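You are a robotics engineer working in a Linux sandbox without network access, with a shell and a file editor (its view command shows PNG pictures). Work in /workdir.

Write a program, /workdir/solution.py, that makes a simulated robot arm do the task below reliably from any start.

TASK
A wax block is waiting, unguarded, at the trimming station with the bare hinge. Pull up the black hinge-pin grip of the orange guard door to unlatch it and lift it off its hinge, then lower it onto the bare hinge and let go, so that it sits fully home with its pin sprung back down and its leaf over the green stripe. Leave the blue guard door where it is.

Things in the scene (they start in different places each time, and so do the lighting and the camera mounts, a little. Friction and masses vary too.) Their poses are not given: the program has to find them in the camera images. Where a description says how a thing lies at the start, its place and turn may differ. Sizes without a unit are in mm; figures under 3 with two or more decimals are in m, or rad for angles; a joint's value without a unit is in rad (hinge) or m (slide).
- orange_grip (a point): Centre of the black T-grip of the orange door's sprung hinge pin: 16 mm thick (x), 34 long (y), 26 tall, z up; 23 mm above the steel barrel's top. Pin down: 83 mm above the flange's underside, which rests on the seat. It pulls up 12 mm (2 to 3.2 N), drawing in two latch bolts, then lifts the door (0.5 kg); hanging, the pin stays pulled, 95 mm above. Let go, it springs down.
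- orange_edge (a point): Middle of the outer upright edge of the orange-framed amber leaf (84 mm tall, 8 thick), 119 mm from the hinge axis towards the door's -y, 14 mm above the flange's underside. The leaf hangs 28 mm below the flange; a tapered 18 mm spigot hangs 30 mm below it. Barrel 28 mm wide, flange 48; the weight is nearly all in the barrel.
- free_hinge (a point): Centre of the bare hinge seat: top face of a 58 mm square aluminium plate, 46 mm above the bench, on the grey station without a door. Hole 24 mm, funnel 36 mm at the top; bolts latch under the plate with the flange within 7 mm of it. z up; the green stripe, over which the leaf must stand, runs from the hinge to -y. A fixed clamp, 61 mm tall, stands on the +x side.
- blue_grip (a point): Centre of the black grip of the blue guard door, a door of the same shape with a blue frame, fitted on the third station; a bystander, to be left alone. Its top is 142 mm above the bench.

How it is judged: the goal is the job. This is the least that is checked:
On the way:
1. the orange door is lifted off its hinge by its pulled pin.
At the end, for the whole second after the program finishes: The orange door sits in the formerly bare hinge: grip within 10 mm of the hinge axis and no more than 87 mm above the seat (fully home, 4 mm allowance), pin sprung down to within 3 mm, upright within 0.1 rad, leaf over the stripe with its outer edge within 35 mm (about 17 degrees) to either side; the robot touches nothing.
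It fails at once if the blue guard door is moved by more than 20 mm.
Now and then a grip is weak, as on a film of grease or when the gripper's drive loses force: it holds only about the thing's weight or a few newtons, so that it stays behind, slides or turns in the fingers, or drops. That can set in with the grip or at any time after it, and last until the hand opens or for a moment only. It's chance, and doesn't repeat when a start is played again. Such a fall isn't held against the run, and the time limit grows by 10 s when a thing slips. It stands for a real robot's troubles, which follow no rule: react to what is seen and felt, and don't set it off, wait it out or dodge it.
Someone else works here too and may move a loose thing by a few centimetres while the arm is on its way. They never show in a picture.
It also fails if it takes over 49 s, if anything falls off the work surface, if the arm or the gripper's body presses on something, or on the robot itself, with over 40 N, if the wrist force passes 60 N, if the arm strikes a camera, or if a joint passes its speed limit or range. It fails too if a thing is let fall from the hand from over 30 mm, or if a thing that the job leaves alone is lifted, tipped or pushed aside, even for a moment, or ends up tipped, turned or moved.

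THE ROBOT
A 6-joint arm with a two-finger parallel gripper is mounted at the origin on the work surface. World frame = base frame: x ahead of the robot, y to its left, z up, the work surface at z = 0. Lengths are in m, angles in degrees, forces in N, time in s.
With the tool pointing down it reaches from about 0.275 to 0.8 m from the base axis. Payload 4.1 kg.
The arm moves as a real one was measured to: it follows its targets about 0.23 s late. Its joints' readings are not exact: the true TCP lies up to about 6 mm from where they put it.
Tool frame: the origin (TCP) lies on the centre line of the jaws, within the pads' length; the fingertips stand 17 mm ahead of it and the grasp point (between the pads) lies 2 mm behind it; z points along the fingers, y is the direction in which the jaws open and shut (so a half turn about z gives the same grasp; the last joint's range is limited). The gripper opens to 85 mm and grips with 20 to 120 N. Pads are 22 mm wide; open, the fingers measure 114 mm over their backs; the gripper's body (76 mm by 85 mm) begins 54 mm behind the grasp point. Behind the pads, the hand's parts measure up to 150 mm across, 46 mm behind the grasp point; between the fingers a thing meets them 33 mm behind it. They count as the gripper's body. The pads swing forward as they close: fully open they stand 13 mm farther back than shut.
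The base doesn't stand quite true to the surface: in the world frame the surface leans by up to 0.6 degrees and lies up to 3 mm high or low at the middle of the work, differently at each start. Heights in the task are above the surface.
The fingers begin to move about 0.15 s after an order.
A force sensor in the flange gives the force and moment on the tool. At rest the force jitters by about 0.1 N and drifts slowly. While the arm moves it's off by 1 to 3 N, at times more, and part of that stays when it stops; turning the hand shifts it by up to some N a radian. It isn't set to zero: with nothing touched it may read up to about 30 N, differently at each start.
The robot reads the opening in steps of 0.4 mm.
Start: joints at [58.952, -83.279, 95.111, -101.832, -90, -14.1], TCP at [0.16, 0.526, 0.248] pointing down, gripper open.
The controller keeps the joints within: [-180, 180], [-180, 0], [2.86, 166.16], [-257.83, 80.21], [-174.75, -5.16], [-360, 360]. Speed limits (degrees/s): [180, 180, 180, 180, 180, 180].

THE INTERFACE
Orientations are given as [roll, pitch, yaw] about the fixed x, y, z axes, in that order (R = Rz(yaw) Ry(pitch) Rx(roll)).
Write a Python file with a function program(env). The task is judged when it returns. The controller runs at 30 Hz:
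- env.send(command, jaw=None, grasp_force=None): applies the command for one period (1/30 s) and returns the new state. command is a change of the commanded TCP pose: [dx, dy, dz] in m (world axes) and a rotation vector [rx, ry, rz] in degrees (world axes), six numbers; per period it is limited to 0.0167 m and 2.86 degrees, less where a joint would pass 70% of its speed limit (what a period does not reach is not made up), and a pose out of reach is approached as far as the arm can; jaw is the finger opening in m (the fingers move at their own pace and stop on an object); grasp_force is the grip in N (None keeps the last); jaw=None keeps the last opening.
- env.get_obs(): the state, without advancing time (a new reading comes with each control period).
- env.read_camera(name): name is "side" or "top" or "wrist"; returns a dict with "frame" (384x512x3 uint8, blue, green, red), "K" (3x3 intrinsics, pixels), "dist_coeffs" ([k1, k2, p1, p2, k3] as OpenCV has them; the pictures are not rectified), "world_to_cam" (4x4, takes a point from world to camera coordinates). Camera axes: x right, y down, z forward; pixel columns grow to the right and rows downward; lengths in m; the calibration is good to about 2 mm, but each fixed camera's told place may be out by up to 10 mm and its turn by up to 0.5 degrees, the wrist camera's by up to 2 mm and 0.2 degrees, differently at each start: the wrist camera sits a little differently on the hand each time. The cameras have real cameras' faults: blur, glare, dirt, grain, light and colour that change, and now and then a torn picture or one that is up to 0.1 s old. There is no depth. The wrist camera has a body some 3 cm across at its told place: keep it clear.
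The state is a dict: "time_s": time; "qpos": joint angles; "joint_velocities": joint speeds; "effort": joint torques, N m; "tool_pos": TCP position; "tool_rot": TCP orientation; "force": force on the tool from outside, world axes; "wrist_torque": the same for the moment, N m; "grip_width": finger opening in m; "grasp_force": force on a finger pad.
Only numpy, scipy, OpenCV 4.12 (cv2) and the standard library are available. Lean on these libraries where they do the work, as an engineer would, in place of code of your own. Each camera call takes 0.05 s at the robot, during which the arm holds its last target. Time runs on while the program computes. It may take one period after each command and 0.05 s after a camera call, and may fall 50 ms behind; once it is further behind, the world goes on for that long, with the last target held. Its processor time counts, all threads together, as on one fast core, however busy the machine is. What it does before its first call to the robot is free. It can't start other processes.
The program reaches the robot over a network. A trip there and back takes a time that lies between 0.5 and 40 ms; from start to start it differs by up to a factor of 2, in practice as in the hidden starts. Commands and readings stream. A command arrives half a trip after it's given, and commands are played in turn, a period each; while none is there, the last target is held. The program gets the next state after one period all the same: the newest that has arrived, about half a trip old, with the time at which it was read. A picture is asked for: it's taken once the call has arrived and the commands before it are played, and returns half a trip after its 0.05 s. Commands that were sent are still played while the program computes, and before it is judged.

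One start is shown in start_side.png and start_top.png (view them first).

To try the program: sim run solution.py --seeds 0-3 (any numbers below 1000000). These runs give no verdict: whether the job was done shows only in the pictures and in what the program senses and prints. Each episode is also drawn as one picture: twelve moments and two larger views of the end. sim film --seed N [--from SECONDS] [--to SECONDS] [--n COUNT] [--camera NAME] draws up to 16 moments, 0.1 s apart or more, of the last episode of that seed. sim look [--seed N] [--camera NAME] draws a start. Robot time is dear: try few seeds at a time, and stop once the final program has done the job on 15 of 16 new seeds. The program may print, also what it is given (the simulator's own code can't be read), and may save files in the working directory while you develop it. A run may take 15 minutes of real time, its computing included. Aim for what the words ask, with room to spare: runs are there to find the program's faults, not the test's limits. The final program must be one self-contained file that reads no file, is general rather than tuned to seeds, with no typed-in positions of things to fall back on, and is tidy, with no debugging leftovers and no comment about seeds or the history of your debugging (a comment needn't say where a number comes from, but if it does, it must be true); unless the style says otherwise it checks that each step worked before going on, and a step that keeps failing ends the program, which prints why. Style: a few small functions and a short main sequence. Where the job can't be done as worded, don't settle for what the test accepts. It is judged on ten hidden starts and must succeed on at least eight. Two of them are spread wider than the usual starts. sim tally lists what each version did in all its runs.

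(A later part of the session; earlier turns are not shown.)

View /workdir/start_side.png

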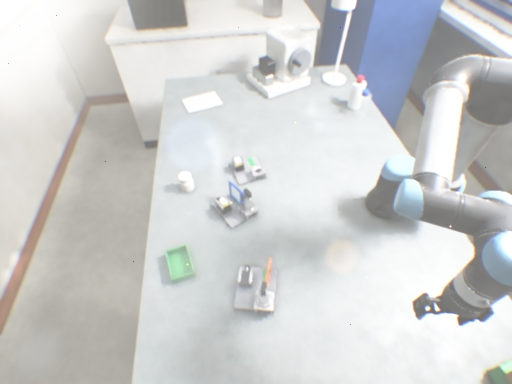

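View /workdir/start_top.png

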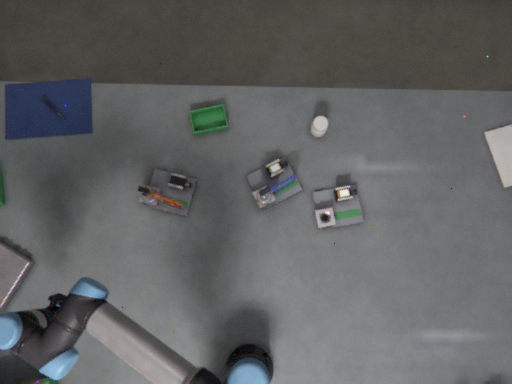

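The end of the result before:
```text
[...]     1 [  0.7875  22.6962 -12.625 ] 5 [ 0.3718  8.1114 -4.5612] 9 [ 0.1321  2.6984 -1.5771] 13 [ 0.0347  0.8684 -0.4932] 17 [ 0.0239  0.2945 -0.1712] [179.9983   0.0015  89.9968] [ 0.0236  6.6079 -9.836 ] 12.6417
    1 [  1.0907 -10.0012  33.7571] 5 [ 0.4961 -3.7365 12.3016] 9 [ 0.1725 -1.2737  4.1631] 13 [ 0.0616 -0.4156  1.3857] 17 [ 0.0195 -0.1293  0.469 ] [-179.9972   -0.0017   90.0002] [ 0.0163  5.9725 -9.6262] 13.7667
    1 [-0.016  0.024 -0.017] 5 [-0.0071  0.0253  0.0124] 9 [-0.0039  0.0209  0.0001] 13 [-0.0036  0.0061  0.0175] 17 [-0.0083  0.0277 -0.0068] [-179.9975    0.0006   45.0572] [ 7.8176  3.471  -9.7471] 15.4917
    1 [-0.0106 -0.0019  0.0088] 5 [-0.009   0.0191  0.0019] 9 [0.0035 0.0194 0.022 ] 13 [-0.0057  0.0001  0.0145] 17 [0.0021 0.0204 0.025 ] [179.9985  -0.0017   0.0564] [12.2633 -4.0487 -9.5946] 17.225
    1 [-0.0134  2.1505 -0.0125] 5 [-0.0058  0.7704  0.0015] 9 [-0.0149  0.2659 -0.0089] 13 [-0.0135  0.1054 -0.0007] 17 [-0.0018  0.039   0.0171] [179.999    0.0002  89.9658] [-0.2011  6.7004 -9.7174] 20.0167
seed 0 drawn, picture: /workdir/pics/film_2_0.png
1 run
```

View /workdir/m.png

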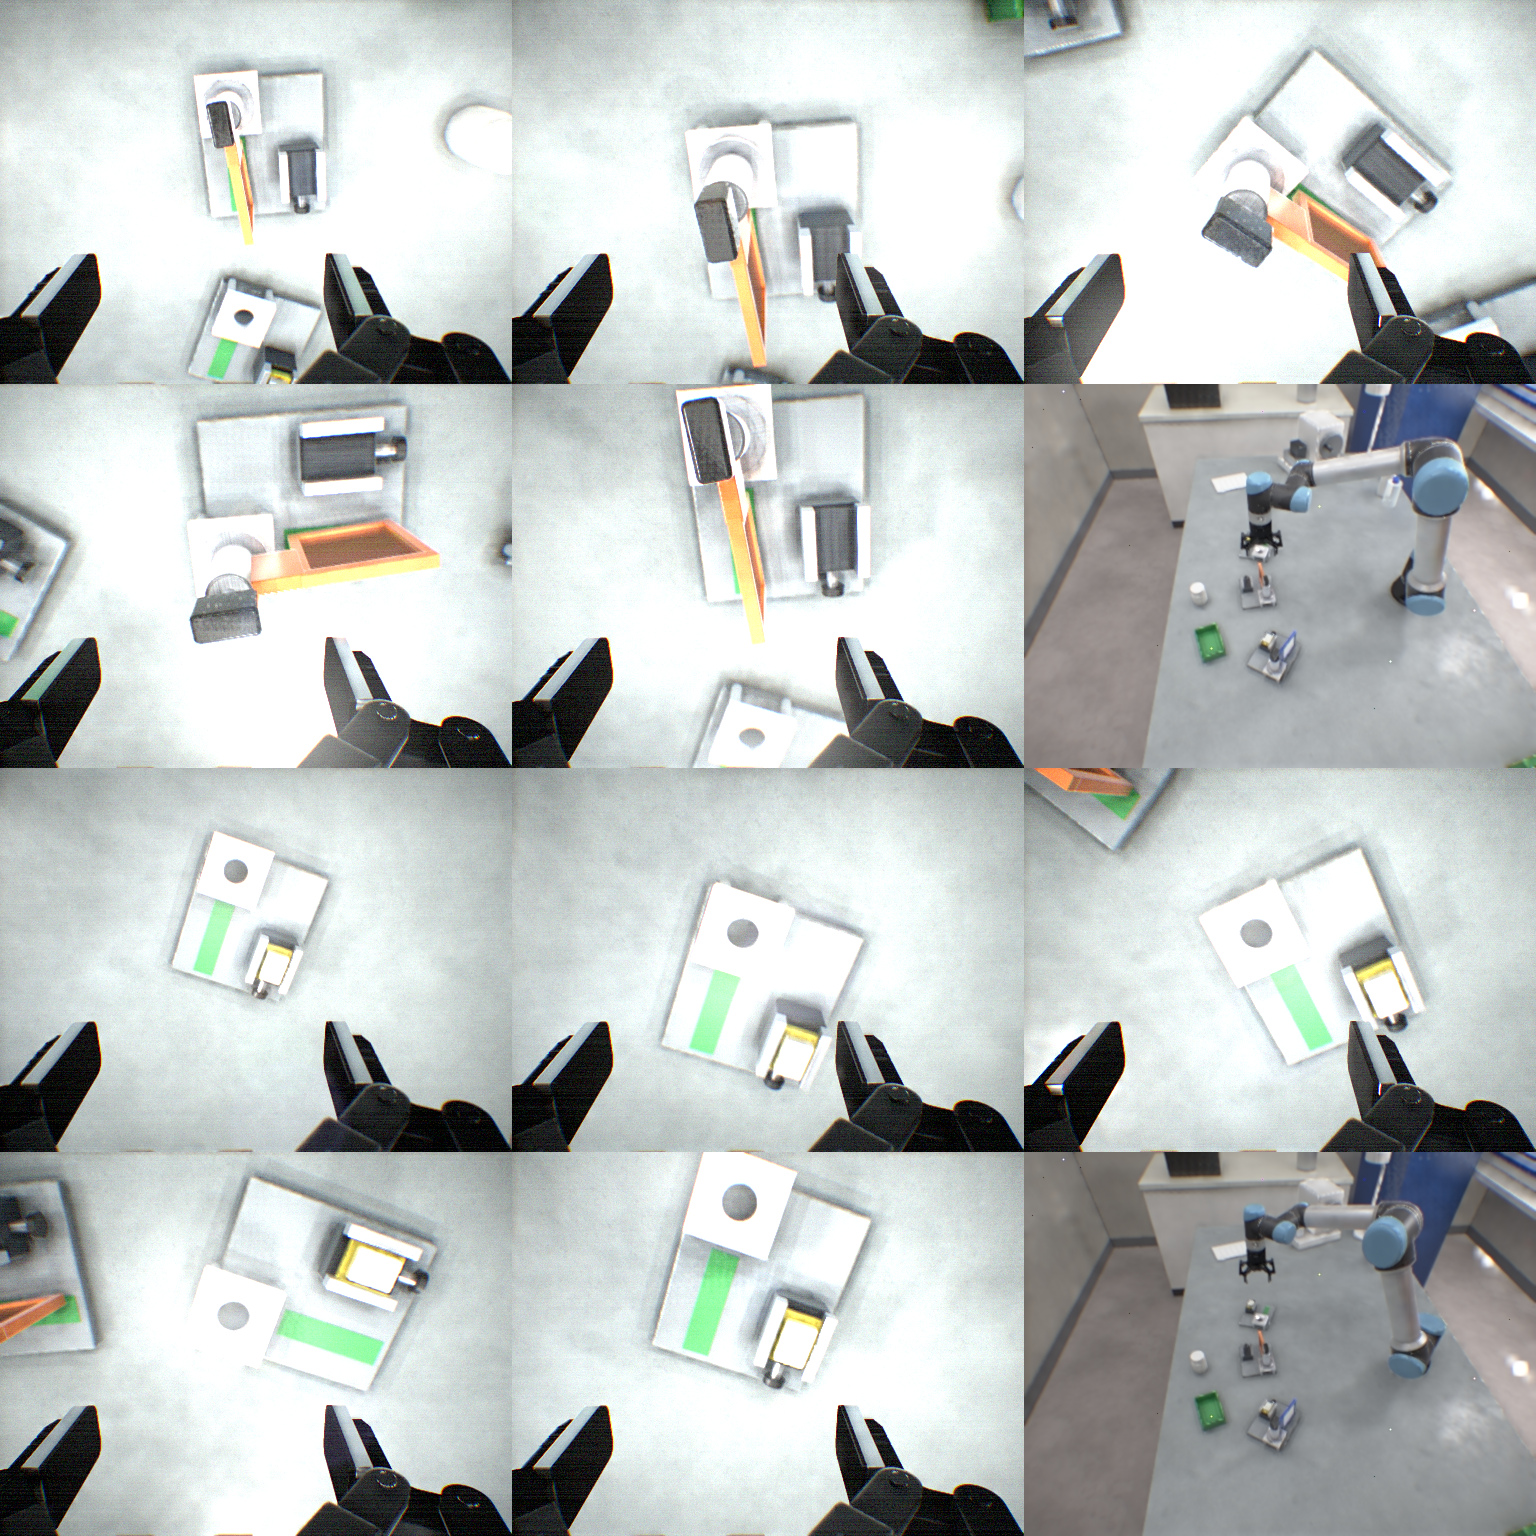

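```bash
cd /workdir; cat > o.py <<'E'
import cv2,numpy as np,pickle
r=pickle.load(open('data/e2.pkl','rb'))
def bp(c,u,v,z):
    T=np.linalg.inv(c['world_to_cam']); d=T[:3,:3]@np.linalg.inv(c['K'])@[u,v,1]
    return T[:3,3]+d*(z-T[2,3])/d[2]
im=[cv2.resize(r[i]['frame'][y:y+250,x:x+280],None,fx=2.7,fy=2.7,interpolation=cv2.INTER_CUBIC) for i,x,y in [(5,170,60),(4,150,60),(6,120,0),(12,120,0)]]
cv2.imwrite('m.png',np.vstack([np.hstack(im[:2]),np.hstack(im[2:])]))
for z in [.03,.035,.04,.046]:
  print(z,[np.round(bp(r[i],u,v,z)[:2]*1000,1) for i,u,v in [(8,235.5,102.5),(9,230.5,165),(10,232,165),(11,233,163.5),(12,227.5,50)]])
E
python3 o.py; for s in $(seq 10 33); do sim look --seed $s --camera top >/dev/null; done; ls pics;python3 -c "
import cv2,numpy as np
im=[cv2.imread(f'pics/look_{i}.png')[70:290,70:454] for i in range(7,31)]
cv2.imwrite('m2.png',np.vstack([np.hstack(im[i:i+4]) for i in range(0,24,4)]))"
```

View /workdir/m.png

View /workdir/m2.png

```text
0.03 [array([ 587.1, -254.1]), array([ 587.4, -256.5]), array([ 583.9, -254.4]), array([ 583. , -250.7]), array([ 587. , -252.2])]
0.035 [array([ 587.3, -253.4]), array([ 587.7, -254.9]), array([ 585.2, -253.5]), array([ 584.5, -251. ]), array([ 587.3, -252.1])]
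0.04 [array([ 587.5, -252.7]), array([ 588. , -253.4]), array([ 586.5, -252.6]), array([ 586. , -251.3]), array([ 587.6, -252. ])]
0.046 [array([ 587.8, -251.8]), array([ 588.3, -251.5]), array([ 588.1, -251.5]), array([ 587.9, -251.6]), array([ 588. , -251.9])]
film_2_0.png
look_1.png
look_10.png
look_11.png
look_12.png
look_13.png
look_14.png
look_15.png
look_16.png
look_17.png
look_18.png
look_19.png
look_2.png
look_20.png
look_21.png
look_22.png
look_23.png
look_24.png
look_25.png
look_26.png
look_27.png
look_28.png
look_29.png
look_3.png
look_30.png
look_4.png
look_5.png
look_6.png
look_7.png
look_8.png
look_9.png
```

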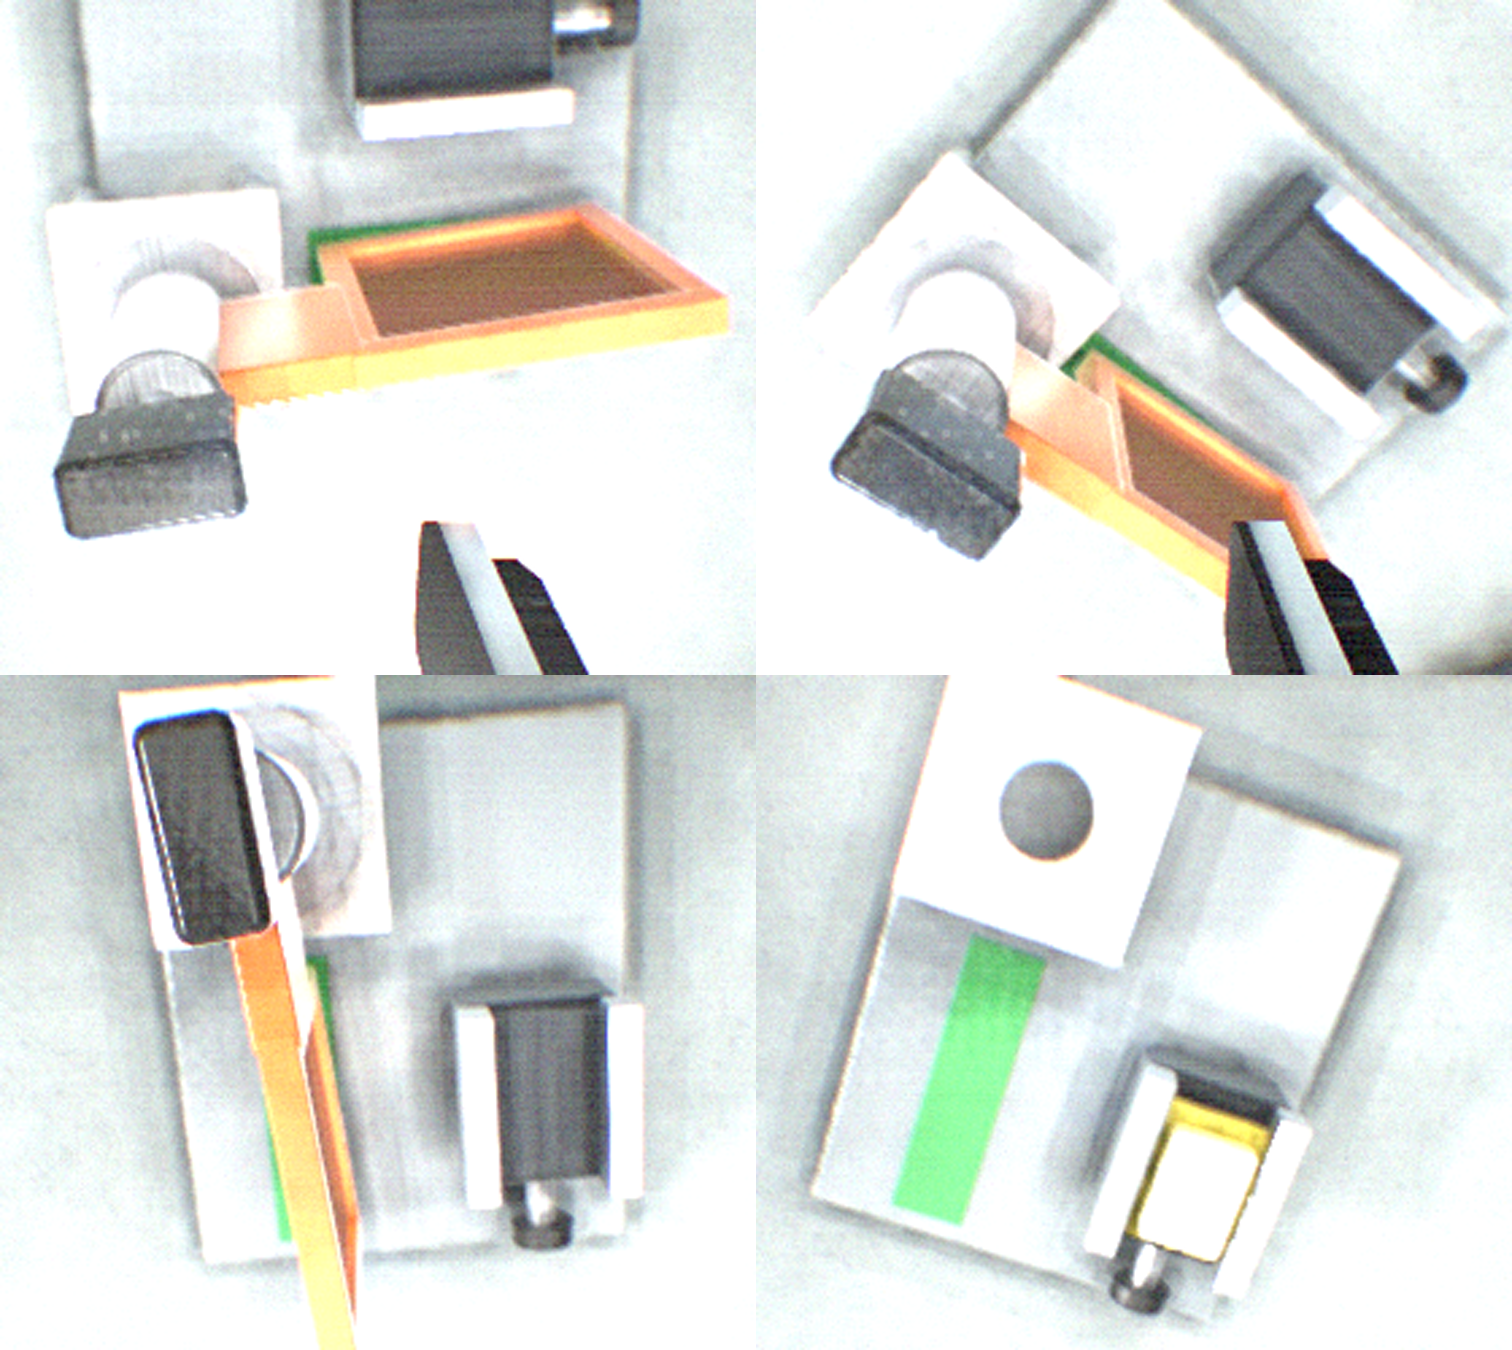

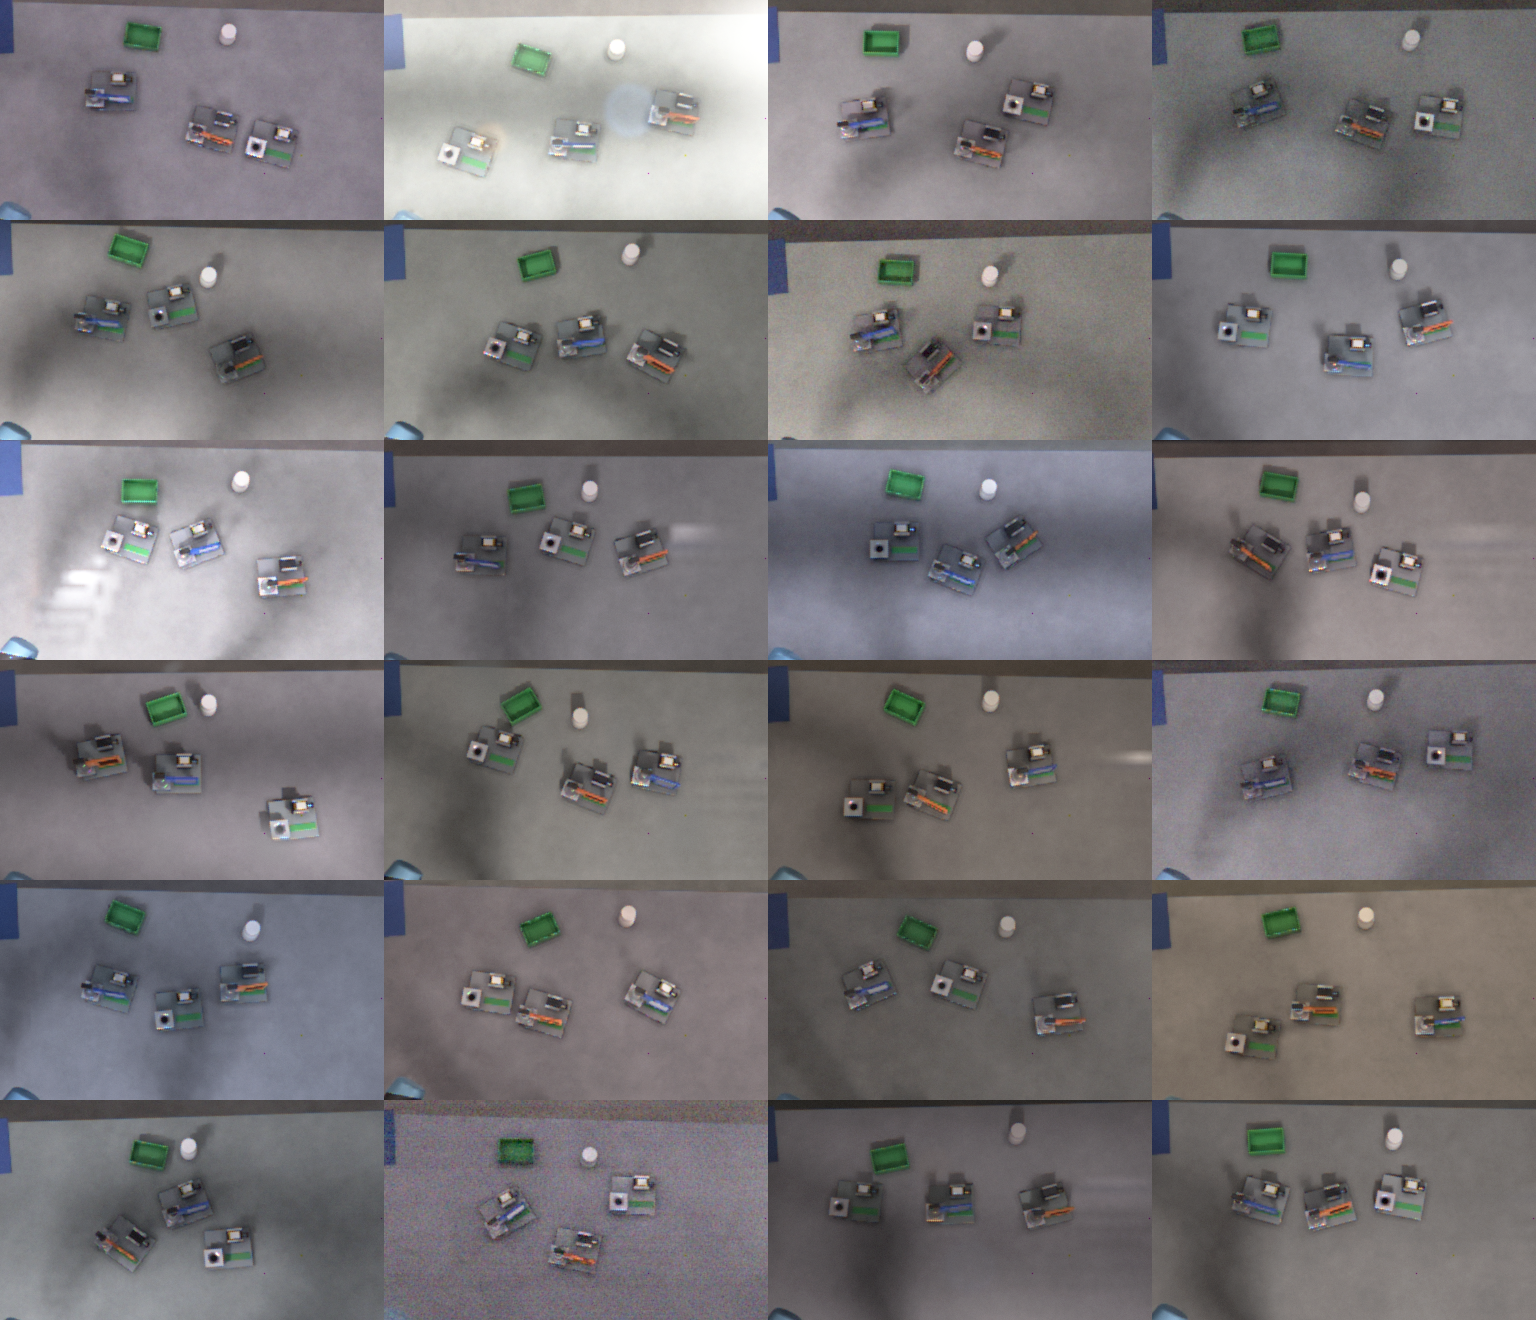

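```bash
cd /workdir; cat > o.py <<'E'
import cv2,numpy as np,pickle
np.set_printoptions(precision=1,suppress=True)
r=pickle.load(open('data/e2.pkl','rb'))
def ray(c,u,v):
    T=np.linalg.inv(c['world_to_cam']); d=T[:3,:3]@np.linalg.inv(c['K'])@[u,v,1]
    return T[:3,3]*1000,d/np.linalg.norm(d)
def px(U,V):
    k=(U>756)+2*(V>675); i,x,y=[(5,170,60),(4,150,60),(6,120,0),(12,120,0)][k]
    return ray(r[i],x+(U%756+.5)/2.7-.5,y+(V%675+.5)/2.7-.5)
def tri(rs):
    A=sum(np.eye(3)-np.outer(d,d) for o,d in rs); b=sum((np.eye(3)-np.outer(d,d))@o for o,d in rs)
    return np.linalg.solve(A,b)
g=tri([px(151,488),px(926,487),px(188,826)]);print('griptop',g)
def at(ry,z): return ry[0]+ry[1]*(z-ry[0][2])/ry[1][2]
j=tri([px(357,365),px(1115,500),px(278,1049)]);print('joint',j)
e=at(px(728,313),j[2]); print(e,np.linalg.norm((e-g)[:2]))
y=(g-e);y[2]=0;y/=np.linalg.norm(y);x=np.cross(y,[0,0,1]);R=np.c_[x,y,[0,0,1]];O=g-[0,0,96]
for p in [(592,203),(312,240),(330,283),(220,292),(222,370),(727,296),(350,255),(580,220),(680,290),(378,338)]:
    o,d=px(*p);o=R.T@(o-O);d=R.T@d;print(p,o+d*(4-o[0])/d[0])
cs=[]
for i in range(8,13):
    f=r[i]['frame'].astype(float);m=(f[...,1]-np.maximum(f[...,0],f[...,2])>40).astype(np.uint8)
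    c=max(cv2.findContours(m,0,1)[0],key=cv2.contourArea);q=cv2.approxPolyN(c,4)[0].reshape(-1,2)
    rs=[ray(r[i],*p) for p in q];P=np.array([at(a,10) for a in rs]);P-=P.mean(0)
    cs.append([rs[k] for k in np.argsort(np.arctan2(P[:,1],P[:,0]))])
h=tri([ray(r[i],u,v) for i,u,v in [(8,235.5,102.5),(9,230.5,165),(10,232,165),(11,233,163.5),(12,227.5,50)]]);print(h)
S=np.array([tri([c[k] for c in cs]) for k in range(4)])
y=h-S.mean(0);y[2]=0;y/=np.linalg.norm(y);x=np.cross(y,[0,0,1]);R=np.c_[x,y,[0,0,1]]
print((S-h)@R)
for p in [(812,1195),(1400,850)]: print((at(px(*p),S[:,2].mean())-h)@R)
for p in [(893,895),(1122,968),(1203,728),(1000,810),(1093,810)]: print((at(px(*p),h[2])-h)@R)
E
python3 o.py
```

```text
griptop [575.   -4.4 144.8]
joint [585.4 -46.5 110.3]
[ 596.8 -120.9  110.3] 118.503859438449
(592, 203) [   4.  -118.3  -21.8]
(312, 240) [  4.  -40.3 -35.7]
(330, 283) [  4.  -41.6   7.9]
(220, 292) [  4.  -12.8  -1.1]
(222, 370) [  4.  -13.5  54.6]
(727, 296) [   4.  -118.2   62.1]
(350, 255) [  4.  -49.2 -13.6]
(580, 220) [   4.  -110.5   -7.9]
(680, 290) [   4.  -111.8   54.4]
(378, 338) [  4.  -47.9  51.8]
[ 588.  -251.7   45.8]
[[ -11.2 -122.9  -25.1]
 [  10.3 -123.3  -25.7]
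 [  10.8  -38.1  -15.2]
 [  -9.8  -38.3  -16.6]]
[ -34.  -126.3  -20.7]
[ 90.5  19.7 -20.7]
[-30.3 -31.7  -0. ]
[ 29.7 -30.5  -0. ]
[29.4 29.7 -0. ]
[-10.9  -3.7  -0. ]
[10.6  3.6 -0. ]
```

```bash
cd /workdir; cat > vis.py <<'E'
"""Move the orange guard door from its hinge to the bare hinge.

Poses are 4x4 matrices. A door's frame sits on its hinge axis at the flange's underside and a
hinge's frame at the centre of its seat, so a door is home when the two coincide.
"""
from collections import namedtuple
from itertools import product

import cv2
import numpy as np
from scipy.optimize import minimize
from scipy.spatial.transform import Rotation

MM = 0.001
SEAT_HEIGHT = 46 * MM


class StepFailed(Exception):
    """A step did not have the effect it should have."""


# ---------------------------------------------------------------- geometry

def pose(x=0.0, y=0.0, z=0.0, turn=(0, 0, 0)):
    """Pose from a position and a rotation vector in degrees."""
    T = np.eye(4)
    T[:3, :3] = cv2.Rodrigues(np.radians(turn))[0]
    T[:3, 3] = x, y, z
    return T


def transform(T, points):
    return points @ T[:3, :3].T + T[:3, 3]


def box(xs, ys, zs):
    return np.array(list(product(xs, ys, zs))) * MM


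def disc(radius, z):
    a = np.linspace(0, 2 * np.pi, 16, endpoint=False)
    return np.c_[radius * np.cos(a), radius * np.sin(a), np.full(16, z)] * MM


# ---------------------------------------------------------------- vision

# A model is a list of convex parts (colour, corners); the first is the one searched for.
LEAF = box((-4, 4), (-119, -41), (-28, 56))
LEAF_ARM = box((-4, 4), (-41, -14), (8, 56))
GRIP = np.r_[box((-8, 8), (-15, 15), (71, 95)), box((-6, 6), (-17, 17), (71, 95))]
ORANGE_DOOR = [("orange", np.r_[LEAF, LEAF_ARM]), ("dark", GRIP)]
BLUE_DOOR = [("blue", np.r_[LEAF, LEAF_ARM]), ("dark", GRIP)]
BARE_HINGE = [("green", box((-11, 11), (-124, -38), (-32,))), ("dark", disc(12, -3)),
              ("light", box((-29, 29), (-29, 29), (0,)))]

View = namedtuple("View", "maps K world_to_cam")


def make_view(shots):
    """Colour maps of the median of a few pictures, which drops grain and torn frames."""
    shot = shots[-1]
    frame = np.median([s["frame"] for s in shots], axis=0).astype(np.float32)
    frame = cv2.GaussianBlur(cv2.undistort(frame, shot["K"], shot["dist_coeffs"]), (0, 0), 0.8)
    log = np.log(frame + 20)
    b, g, r = cv2.split(log - np.median(log[96:288:4, ::4], axis=(0, 1)))
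    light = (b + g + r) / 3
    maps = {"orange": r - np.maximum(b, (b + g) / 2), "blue": b - np.maximum(r, (r + g) / 2),
            "green": g - np.maximum(r, b), "light": light, "dark": -light}
    return View(maps, shot["K"], shot["world_to_cam"])


def outline_match(views, model, T, reach=1.5):
    """How well each part's colour ends at its projected outline, -1 to 1, probing `reach` px."""
    score = np.zeros(len(model))
    for view, (i, (colour, corners)) in product(views, enumerate(model)):
        p = transform(view.world_to_cam @ T, corners) @ view.K.T
        hull = cv2.convexHull(np.float32(p[:, :2] / p[:, 2:])).view(np.complex64).ravel()
        hull = np.append(hull, hull[0])
        sides = np.diff(hull)
        run = np.append(0, np.cumsum(abs(sides)))
        at = (np.arange(80) + 0.5) / 80 * run[-1]
        side = sides[np.searchsorted(run, at) - 1]
        probes = np.interp(at, run, hull) + np.outer([1, 0.4, -1, -0.4], 1j * reach * side / abs(side))
        seen = cv2.remap(view.maps[colour], np.float32(probes.real), np.float32(probes.imag),
                         cv2.INTER_LINEAR, borderMode=cv2.BORDER_REPLICATE)
        step = seen[:2].sum(0) - seen[2:].sum(0)
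        score[i] += np.mean(step / (abs(step) + 0.5))
    return score / len(views)


def fit(views, model, guess, free, reaches):
    """Refine a pose along the `free` axes (0-2 shift, 3-5 turn), from coarse to fine."""
    def moved(values):
        d = np.zeros(6)
        d[list(free)] = values
        return guess @ pose(*d[:3] * MM, turn=d[3:])

    for reach in reaches:
        simplex = np.vstack([np.zeros(len(free)), np.eye(len(free)) * reach])
        best = minimize(lambda v: -outline_match(views, model, moved(v), reach).mean(), simplex[0],
                        method="Nelder-Mead",
                        options={"initial_simplex": simplex, "xatol": reach / 10, "fatol": 1})
        guess = moved(best.x)
    return guess


def patches(view, colour, height):
    """Centre and heading of each leaf-sized patch of a colour within the arm's reach."""
    smooth = cv2.GaussianBlur(view.maps[colour], (0, 0), 1)
    camera = np.linalg.inv(view.world_to_cam)
    for level in (0.05, 0.1, 0.2, 0.4):
        for contour in cv2.findContours(np.uint8(smooth > level), cv2.RETR_EXTERNAL,
                                        cv2.CHAIN_APPROX_NONE)[0]:
            if len(contour) < 30:
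                continue
            rays = np.c_[contour[:, 0], np.ones(len(contour))] @ (camera[:3, :3] @ np.linalg.inv(view.K)).T
            xy = camera[:2, 3] + rays[:, :2] / rays[:, 2:] * (height - camera[2, 3])
            centre, size, angle = cv2.minAreaRect(np.float32(xy / MM))
            if 45 < max(size) < 170 and 250 < np.hypot(*centre) < 900 and centre[0] > 0:
                yield np.array(centre) * MM, angle + 90 * (size[0] > size[1])


def upright_guesses(view, model):
    colour, corners = model[0]
    middle = (corners.min(0) + corners.max(0)) / 2
    height = SEAT_HEIGHT + corners[:, 2].max()
    return [pose(*xy, SEAT_HEIGHT, (0, 0, heading + flip)) @ pose(x=dx * MM, y=dy * MM - middle[1])
            for xy, heading in patches(view, colour, height)
            for flip, dx, dy in product((0, 180), (-6, 0, 6), (-8, 0, 8))]


def locate(views, model, guesses, free, reaches, tries=4):
    def quality(T, reach):
        parts = outline_match(views, model, T, reach)
        return (parts.mean() + parts[:2].min()) / 2
    guesses = sorted(guesses, key=lambda T: -quality(T, reaches[0]))[:tries]
    fits = [fit(views, model, T, free, reaches) for T in guesses]
    return max(fits, key=lambda T: quality(T, reaches[-1]))
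E
cat > dr.py <<'E'
import cv2,numpy as np
def draw(img,view,model,T,s=1,col=(255,0,255)):
    for c,P in model:
        M=view.world_to_cam@T;p=(P@M[:3,:3].T+M[:3,3])@view.K.T;p=(p[:,:2]/p[:,2:]+.5)*s-.5
        cv2.polylines(img,[cv2.convexHull(np.int32(p*16))],True,col,1,cv2.LINE_AA,4)
def desc(T):
    from scipy.spatial.transform import Rotation as R
    return np.round(np.r_[T[:3,3]*1000,R.from_matrix(T[:3,:3]).as_euler('xyz',degrees=True)],1)
np.set_printoptions(precision=2,suppress=True,linewidth=200)
E
cat > t1.py <<'E'
from vis import *; from dr import *; import pickle,time
r=pickle.load(open('data/e2.pkl','rb'))
ims=[]
for i in list(range(7,31))+[1,2,3,4]:
    c=dict(r[0]);c['frame']=cv2.imread(f'pics/look_{i}.png');v=make_view([c]);im=c['frame'].copy();t=time.time();s=[]
    for m,col in [(ORANGE_DOOR,(0,255,255)),(BLUE_DOOR,(255,255,0)),(BARE_HINGE,(255,0,255))]:
        g=upright_guesses(v,m);T=locate([v],m,g,(0,1,5),(3,1.5));draw(im,v,m,T,1,col);s+=[len(g),outline_match([v],m,T)]
    print(i,*s,round(time.time()-t,2));ims.append(im[70:290,70:454])
cv2.imwrite('m2.png',np.vstack([np.hstack(ims[i:i+4]) for i in range(0,28,4)]))
ims=[]
for m,ids in [(ORANGE_DOOR,[2,5]),(ORANGE_DOOR,[6,4]),(BARE_HINGE,[8,11]),(BARE_HINGE,[12,9])]:
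    vs=[make_view([r[i]]) for i in ids];t=time.time()
    T=locate(vs,m,upright_guesses(vs[0],m),(0,1,2,5),(8,3,1.5),2);print(desc(T),outline_match(vs,m,T),time.time()-t)
    for i,v in zip(ids,vs):
        im=r[i]['frame'].copy();draw(im,v,m,T);ims.append(im)
cv2.imwrite('m.png',np.vstack([np.hstack(ims[i:i+4]) for i in range(0,8,4)]))
E
python3 t1.py
```

View /workdir/m.png

View /workdir/m2.png

```text
7 162 [0.54 0.49] 216 [0.36 0.41] 126 [0.44 0.71 0.61] 0.16
8 72 [0.38 0.33] 198 [0.28 0.38] 162 [0.35 0.54 0.37] 0.16
9 252 [0.54 0.56] 234 [0.46 0.53] 180 [0.48 0.69 0.59] 0.18
10 72 [0.53 0.49] 216 [0.41 0.4 ] 108 [0.38 0.72 0.6 ] 0.15
11 108 [0.52 0.5 ] 324 [0.46 0.4 ] 162 [0.48 0.7  0.38] 0.17
12 108 [0.57 0.42] 270 [0.47 0.44] 126 [0.45 0.7  0.53] 0.16
13 108 [0.53 0.49] 234 [0.47 0.51] 180 [0.47 0.72 0.5 ] 0.17
14 126 [0.52 0.47] 252 [0.47 0.47] 180 [0.49 0.73 0.5 ] 0.16
15 180 [0.48 0.49] 216 [0.48 0.49] 162 [0.46 0.61 0.45] 0.16
16 108 [0.53 0.44] 216 [0.37 0.46] 126 [0.44 0.74 0.58] 0.15
17 126 [0.49 0.5 ] 306 [0.41 0.49] 198 [0.48 0.72 0.55] 0.17
18 144 [0.56 0.45] 252 [0.47 0.4 ] 126 [0.43 0.76 0.59] 0.16
19 162 [0.58 0.43] 270 [0.49 0.46] 162 [0.46 0.56 0.44] 0.16
20 126 [0.57 0.5 ] 234 [0.44 0.29] 144 [0.48 0.73 0.57] 0.15
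21 144 [0.58 0.5 ] 252 [0.44 0.42] 216 [0.5  0.72 0.58] 0.17
22 108 [0.55 0.41] 234 [0.35 0.4 ] 126 [0.42 0.7  0.54] 0.17
23 72 [0.57 0.44] 288 [0.46 0.52] 234 [0.43 0.73 0.5 ] 0.17
24 162 [0.57 0.45] 234 [0.42 0.47] 198 [0.46 0.73 0.53] 0.16
25 72 [0.42 0.44] 252 [0.38 0.4 ] 108 [0.41 0.69 0.58] 0.15
26 144 [0.55 0.5 ] 252 [0.4  0.47] 234 [0.47 0.7  0.53] 0.17
27 216 [0.56 0.55] 216 [0.41 0.48] 144 [0.43 0.73 0.54] 0.17
28 234 [0.53 0.55] 252 [0.36 0.44] 198 [0.37 0.69 0.53] 0.18
29 108 [0.49 0.44] 216 [0.47 0.4 ] 180 [0.41 0.66 0.51] 0.16
30 144 [0.59 0.44] 288 [0.5  0.38] 180 [0.46 0.77 0.55] 0.17
1 144 [0.49 0.28] 198 [0.35 0.52] 180 [0.44 0.68 0.58] 0.16
2 108 [0.51 0.44] 216 [0.46 0.5 ] 198 [0.47 0.59 0.47] 0.16
3 216 [0.44 0.38] 360 [0.3  0.43] 180 [0.42 0.72 0.52] 0.2
4 270 [0.43 0.4 ] 252 [0.38 0.46] 144 [0.49 0.69 0.52] 0.18
[575.1  -4.2  50.9   0.    0.   10.2] [0.32 0.3 ] 0.12518596649169922
[576.5  -4.5  50.    0.    0.    9.4] [0.26 0.28] 0.1183009147644043
[ 587.7 -252.    51.3    0.     0.   -19.2] [0.4  0.35 0.15] 0.08788943290710449
[ 587.7 -252.    50.3    0.     0.   -19. ] [0.38 0.39 0.16] 0.09243369102478027
```

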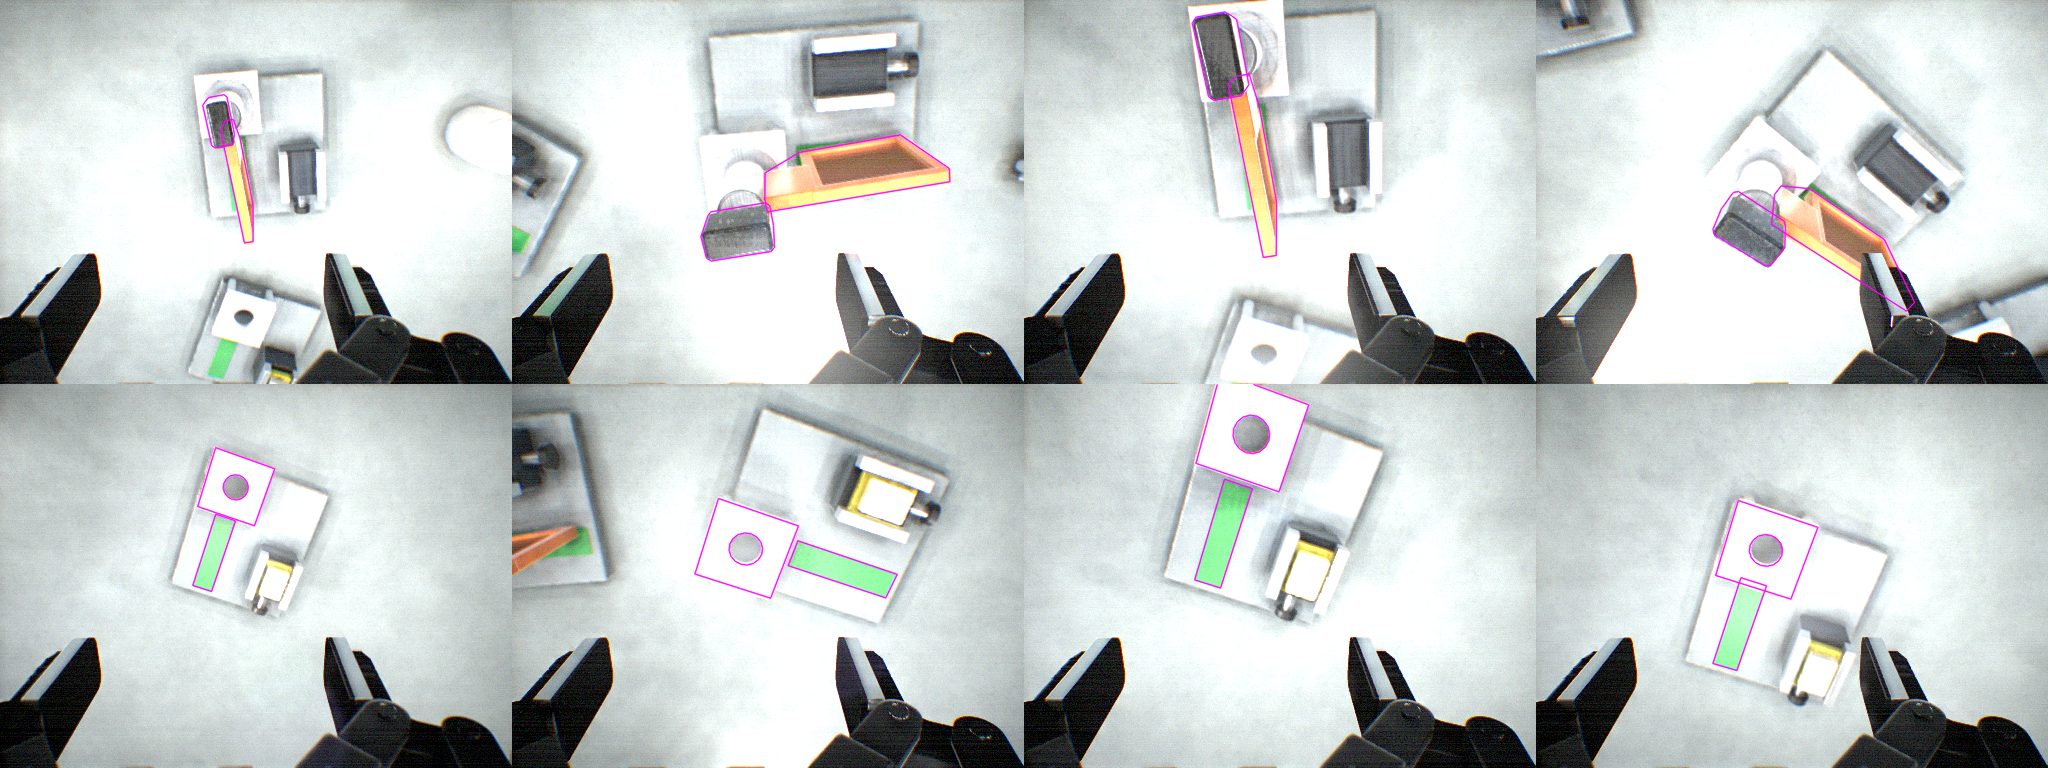

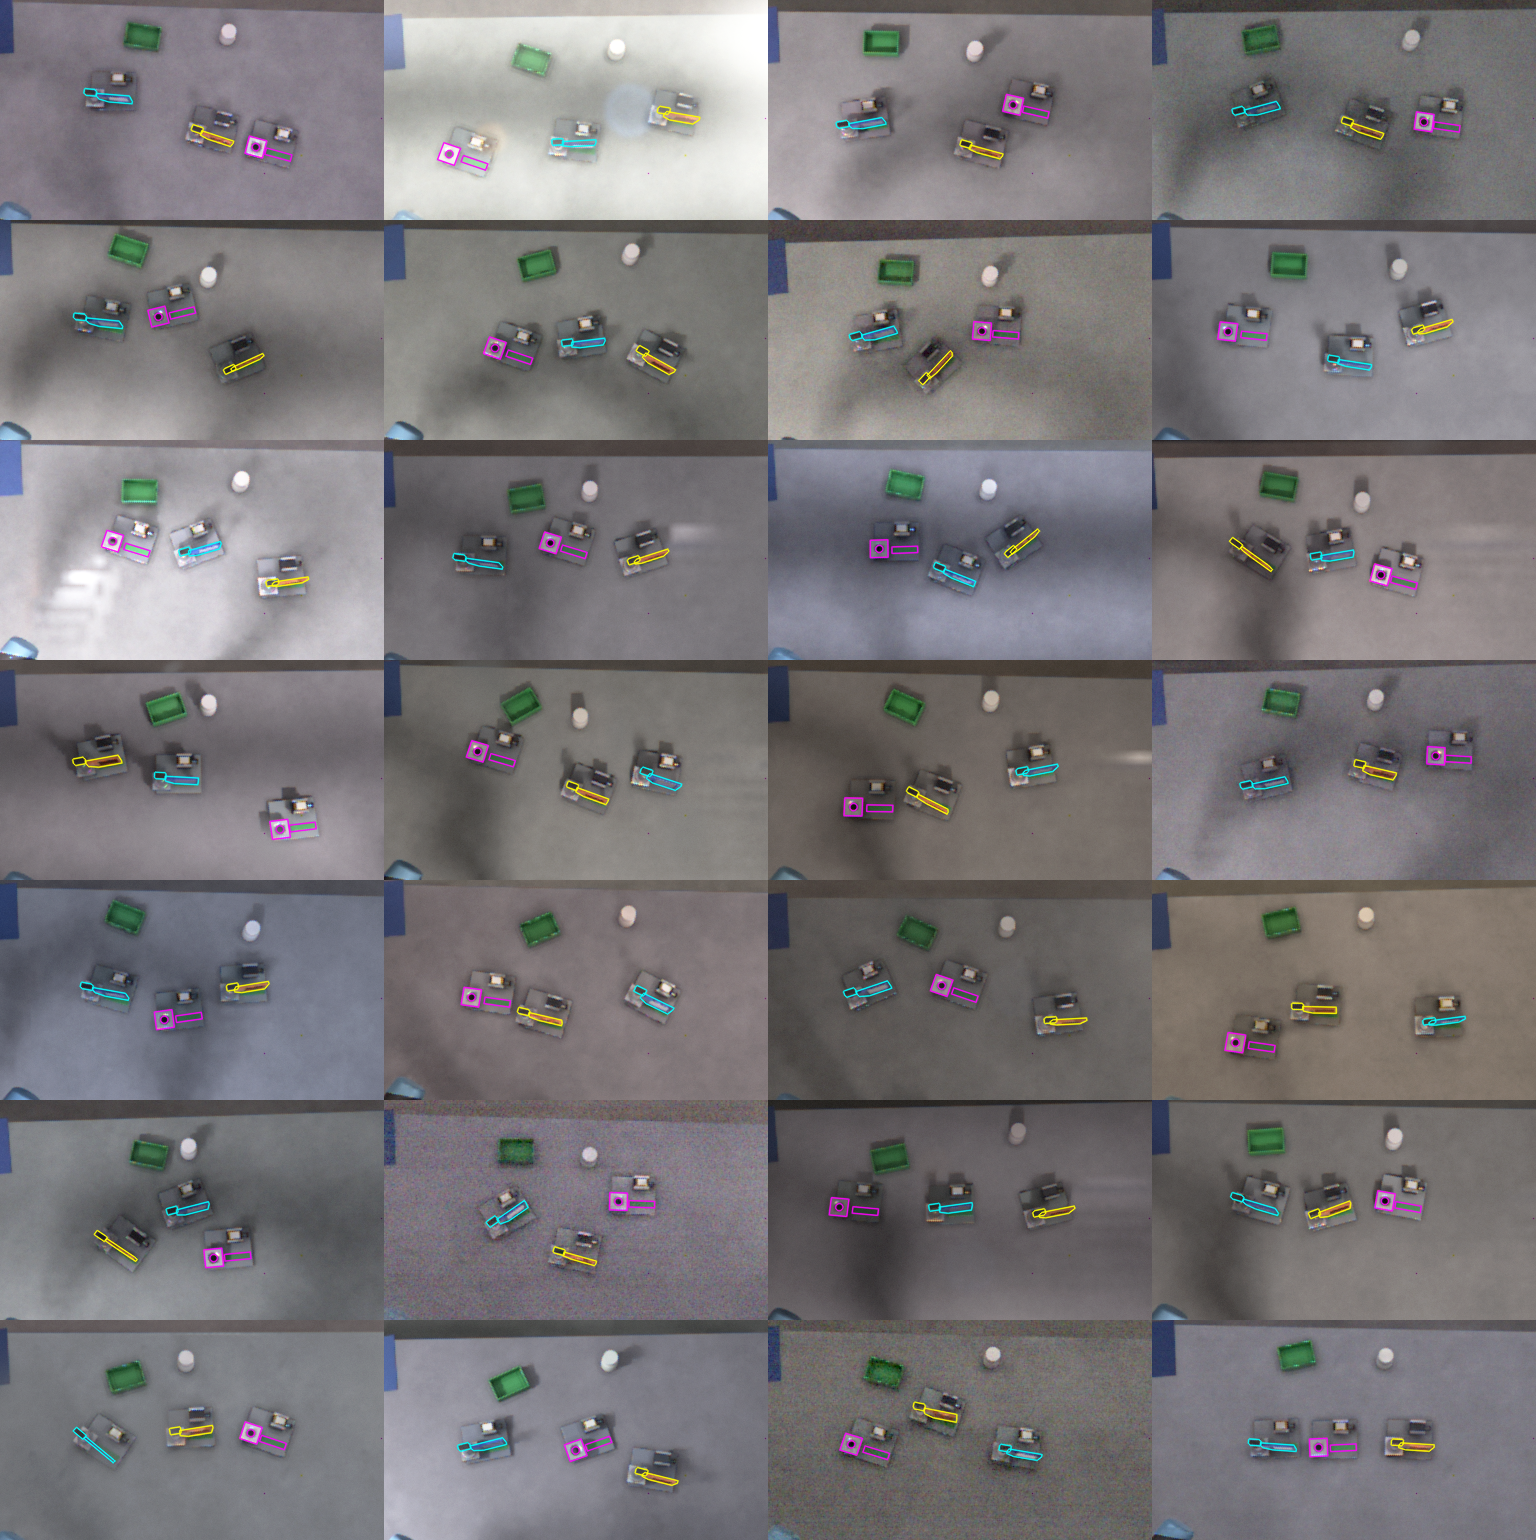

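```bash
cd /workdir; cat > mot.py <<'E'


# ---------------------------------------------------------------- arm

class Arm:
    """Smooth Cartesian moves on top of the incremental command interface."""

    def __init__(self, env):
        self.env = env
        self.state = env.get_obs()
        self.target = self.tool()

    def tool(self):
        turn = Rotation.from_euler("xyz", self.state["tool_rot"], degrees=True)
        return pose(*self.state["tool_pos"], turn.as_rotvec(degrees=True))

    def step(self, target, **hand):
        self.state = self.env.send(np.concatenate(difference(self.target, target)), **hand)
        self.target = target

    def move(self, goal, speed=0.35, stop=lambda: False):
        """Go straight to `goal`, peaking at `speed`; False if `stop` cut the move short."""
        start = self.target
        distance, angle = map(np.linalg.norm, difference(start, goal))
        seconds = max(1.5 * distance / speed, 1.5 * angle / 75, np.sqrt(6 * distance / 1.5), 0.1)
        for s in np.linspace(0, 1, int(30 * seconds) + 2)[1:]:
            self.step(between(start, goal, s * s * (3 - 2 * s)))
            if stop():
                return False
        return True

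    def settle(self):
        for _ in range(30):
            self.step(self.target)
            shift, turn = difference(self.tool(), self.target)
            if np.linalg.norm(shift) < 0.5 * MM and np.linalg.norm(turn) < 0.15:
                return

    def force(self):
        readings = []
        for _ in range(3):
            self.step(self.target)
            readings.append(self.state["force"])
        return np.mean(readings, axis=0)

    def jaws(self, opening):
        self.step(self.target, jaw=opening, grasp_force=GRIP_FORCE)
        widths = []
        while len(widths) < 10 or (np.ptp(widths[-5:]) > 0.5 * MM and len(widths) < 60):
            self.step(self.target)
            widths.append(self.state["grip_width"])

    def view(self, camera):
        return make_view([self.env.read_camera(camera) for _ in range(3)])

GRIP_FORCE = 100
def difference(a, b):
    return b[:3, 3] - a[:3, 3], Rotation.from_matrix(b[:3, :3] @ a[:3, :3].T).as_rotvec(degrees=True)

def between(a, b, share):
    shift, turn = difference(a, b)
    T = pose(*(a[:3, 3] + share * shift), share * turn)
    T[:3, :3] = T[:3, :3] @ a[:3, :3]
    return T

DOWN=(180,0,0)
def inspect(arm, model, rough):
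    arm.move(rough @ pose(-0.06, -0.07, 0.16, DOWN)); arm.settle()
    views = [arm.view("wrist")]
    found = locate(views, model, upright_guesses(views[0], model), (0, 1, 5), (8, 3), 2)
    arm.move(found @ pose(-0.02, 0, 0.145, DOWN)); arm.settle()
    views.append(arm.view("wrist"))
    T=fit(views, model, found, (0, 1, 2, 5), (6, 3, 1.5))
    print(desc(rough),desc(found),desc(T),outline_match(views,model,T),arm.state['time_s'])
    return T

def program(env):
    arm = Arm(env)
    top = arm.view("top")
    door, hinge, blue = (locate([top], m, upright_guesses(top, m), (0, 1, 5), (3, 1.5)) for m in (ORANGE_DOOR, BARE_HINGE, BLUE_DOOR))
    hinge = inspect(arm, BARE_HINGE, hinge)
    door = inspect(arm, ORANGE_DOOR, door)
    g = pose(z=0.085, turn=DOWN)
    arm.move(door @ pose(z=0.04) @ g); arm.move(door @ g, 0.15); arm.settle()
    f0=arm.force(); arm.view('wrist')
    def pr(s): print(s, arm.force()-f0, arm.state['grip_width'], arm.state['grasp_force'],arm.state['time_s'])
    arm.jaws(0); pr('closed')
    arm.move(door @ pose(z=0.10) @ g, 0.1); arm.settle(); pr('up'); arm.view('wrist')
    arm.move(door @ pose(z=0.16) @ g)
    arm.move(hinge @ pose(z=0.16) @ g)
    arm.move(hinge @ pose(z=0.055) @ g); arm.settle(); pr('over'); arm.view('wrist')
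    f0=arm.force()
    print(arm.move(hinge @ pose(z=0.004) @ g, 0.03, lambda: np.linalg.norm(arm.state['force']-f0)>12)); arm.settle(); pr('down');arm.view('wrist')
    arm.jaws(0.085); pr('open')
    arm.move(hinge @ pose(z=0.06) @ g)
    inspect(arm, ORANGE_DOOR, hinge)
E
cat > wrap.py <<'E'

import pickle as _pk, hashlib as _hl
np.set_printoptions(precision=2,suppress=True,linewidth=200)
def desc(T):
    return np.round(np.r_[T[:3,3]*1000,Rotation.from_matrix(T[:3,:3]).as_euler('xyz',degrees=True)],1)
class _Env:
    def __init__(s,e): s.e=e; s.log=[]; s.shots=[]
    def send(s,*a,**k):
        o=s.e.send(*a,**k); s.log.append(o); return o
    def get_obs(s): return s.e.get_obs()
    def read_camera(s,n):
        c=s.e.read_camera(n); s.shots.append(dict(c,name=n,obs=s.e.get_obs())); return c
_prog=program
def program(env):
    e=_Env(env); globals()['_e']=e
    try: _prog(e)
    finally:
        n=_hl.md5(e.shots[0]['world_to_cam'].tobytes()).hexdigest()[:5]; print('log',n)
        _pk.dump((e.shots,e.log),open(f'data/{n}.pkl','wb'))
E
cat vis.py mot.py wrap.py > dev.py; sim run dev.py --seeds 1-3
```

```text
seed 1: ran (25.18 s, 0.68 s of it while the program computed)
  peaks (forces smoothed over 0.04 s; joint_speed as a share of its limit): {'wrist_N': 8.23, 'joint_speed': 0.29}
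  printed:
    [526.  -31.3  46.    0.    0.   18.1] [535.4 -48.9  46.    0.    0.   18.2] [536.1 -48.7  47.7   0.    0.   18. ] [0.59 0.16 0.59] 5.2833
    [ 442.2 -232.3   46.     0.     0.   -15.5] [ 450.2 -246.1   46.     0.     0.   -14.9] [ 450.1 -246.7   47.6    0.     0.   -15. ] [0.58 0.55] 8.6
    closed [-0.12  0.83  5.92] 0.03239 98.49252104759216 11.0917
    up [ 0.08  0.14 -6.04] 0.03239 100.97146153450012 13.6917
    over [ 3.34 -2.32 -5.76] 0.03239 101.15380525588989 16.5333
    True
    down [-0.3  -0.25  2.58] 0.03239 101.36370778083801 19.6083
    open [ 0.07 -0.26  5.05] 0.084925 0.0 20.575
    [536.1 -48.7  47.7   0.    0.   18. ] [535.3 -47.4  46.    0.    0.   18.1] [535.4 -47.6  47.2   0.    0.   18. ] [0.58 0.58] 23.625
    log 53a50
seed 2: ran (24.32 s, 0.68 s of it while the program computed)
  peaks (forces smoothed over 0.04 s; joint_speed as a share of its limit): {'wrist_N': 5.72, 'joint_speed': 0.22}
  printed:
    [556.  306.6  46.    0.    0.  -16.2] [545.8 303.8  46.    0.    0.  -16.4] [546.  303.5  49.1   0.    0.  -16.3] [0.36 0.26 0.27] 4.0583
    [666.7  79.6  46.    0.    0.   -9.4] [655.9  78.3  46.    0.    0.  -10.8] [658.4  75.8  50.6   0.    0.  -12.5] [0.44 0.26] 7.475
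    closed [-0.53  0.47  2.84] 0.03239 99.11869525909424 10.025
    up [ 0.06 -0.07 -4.84] 0.03239 100.78116416931152 12.6583
    over [-0.69  0.47 -4.14] 0.03239 100.79228281974792 15.6667
    True
    down [ 0.23 -0.17  1.93] 0.03239 101.01033210754395 18.7417
    open [ 0.3  -0.02  4.14] 0.084925 0.0 19.7167
    [546.  303.5  49.1   0.    0.  -16.3] [544.3 306.1  46.    0.    0.  -15. ] [544.1 303.9  49.3   0.    0.  -15.3] [0.37 0.25] 22.7667
    log c120a
seed 3: ran (25.31 s, 0.68 s of it while the program computed)
  peaks (forces smoothed over 0.04 s; joint_speed as a share of its limit): {'wrist_N': 6.52, 'joint_speed': 0.28}
  printed:
    [519.4  50.4  46.    0.    0.    3.5] [522.3  57.6  46.    0.    0.    3.6] [522.2  58.1  45.6   0.    0.    3.8] [0.58 0.61 0.5 ] 4.9333
    [ 528.7 -199.    46.     0.     0.    -2.6] [ 528.8 -190.2   46.     0.     0.    -3. ] [ 529.  -189.8   43.8    0.     0.    -3.3] [0.44 0.36] 8.4833
    closed [-0.32 -0.18  4.37] 0.03239 98.75919342041016 11.05
    up [ 0.11  0.03 -6.06] 0.03239 100.81500291824341 13.6833
    over [-0.03  0.22 -5.44] 0.03239 100.88387846946716 16.6583
    True
    down [ 0.38 -0.11  2.91] 0.03239 101.07491970062256 19.725
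    open [ 0.56 -0.2   5.5 ] 0.084925 0.0 20.6917
    [522.2  58.1  45.6   0.    0.    3.8] [521.9  58.3  46.    0.    0.    4.2] [521.9  58.8  44.2   0.    0.    4.1] [0.4  0.36] 23.7333
    log e8c41
seed 1 drawn, picture: /workdir/pics/film_5_1.png
seed 2 drawn, picture: /workdir/pics/film_5_2.png
seed 3 drawn, picture: /workdir/pics/film_5_3.png
3 run
```

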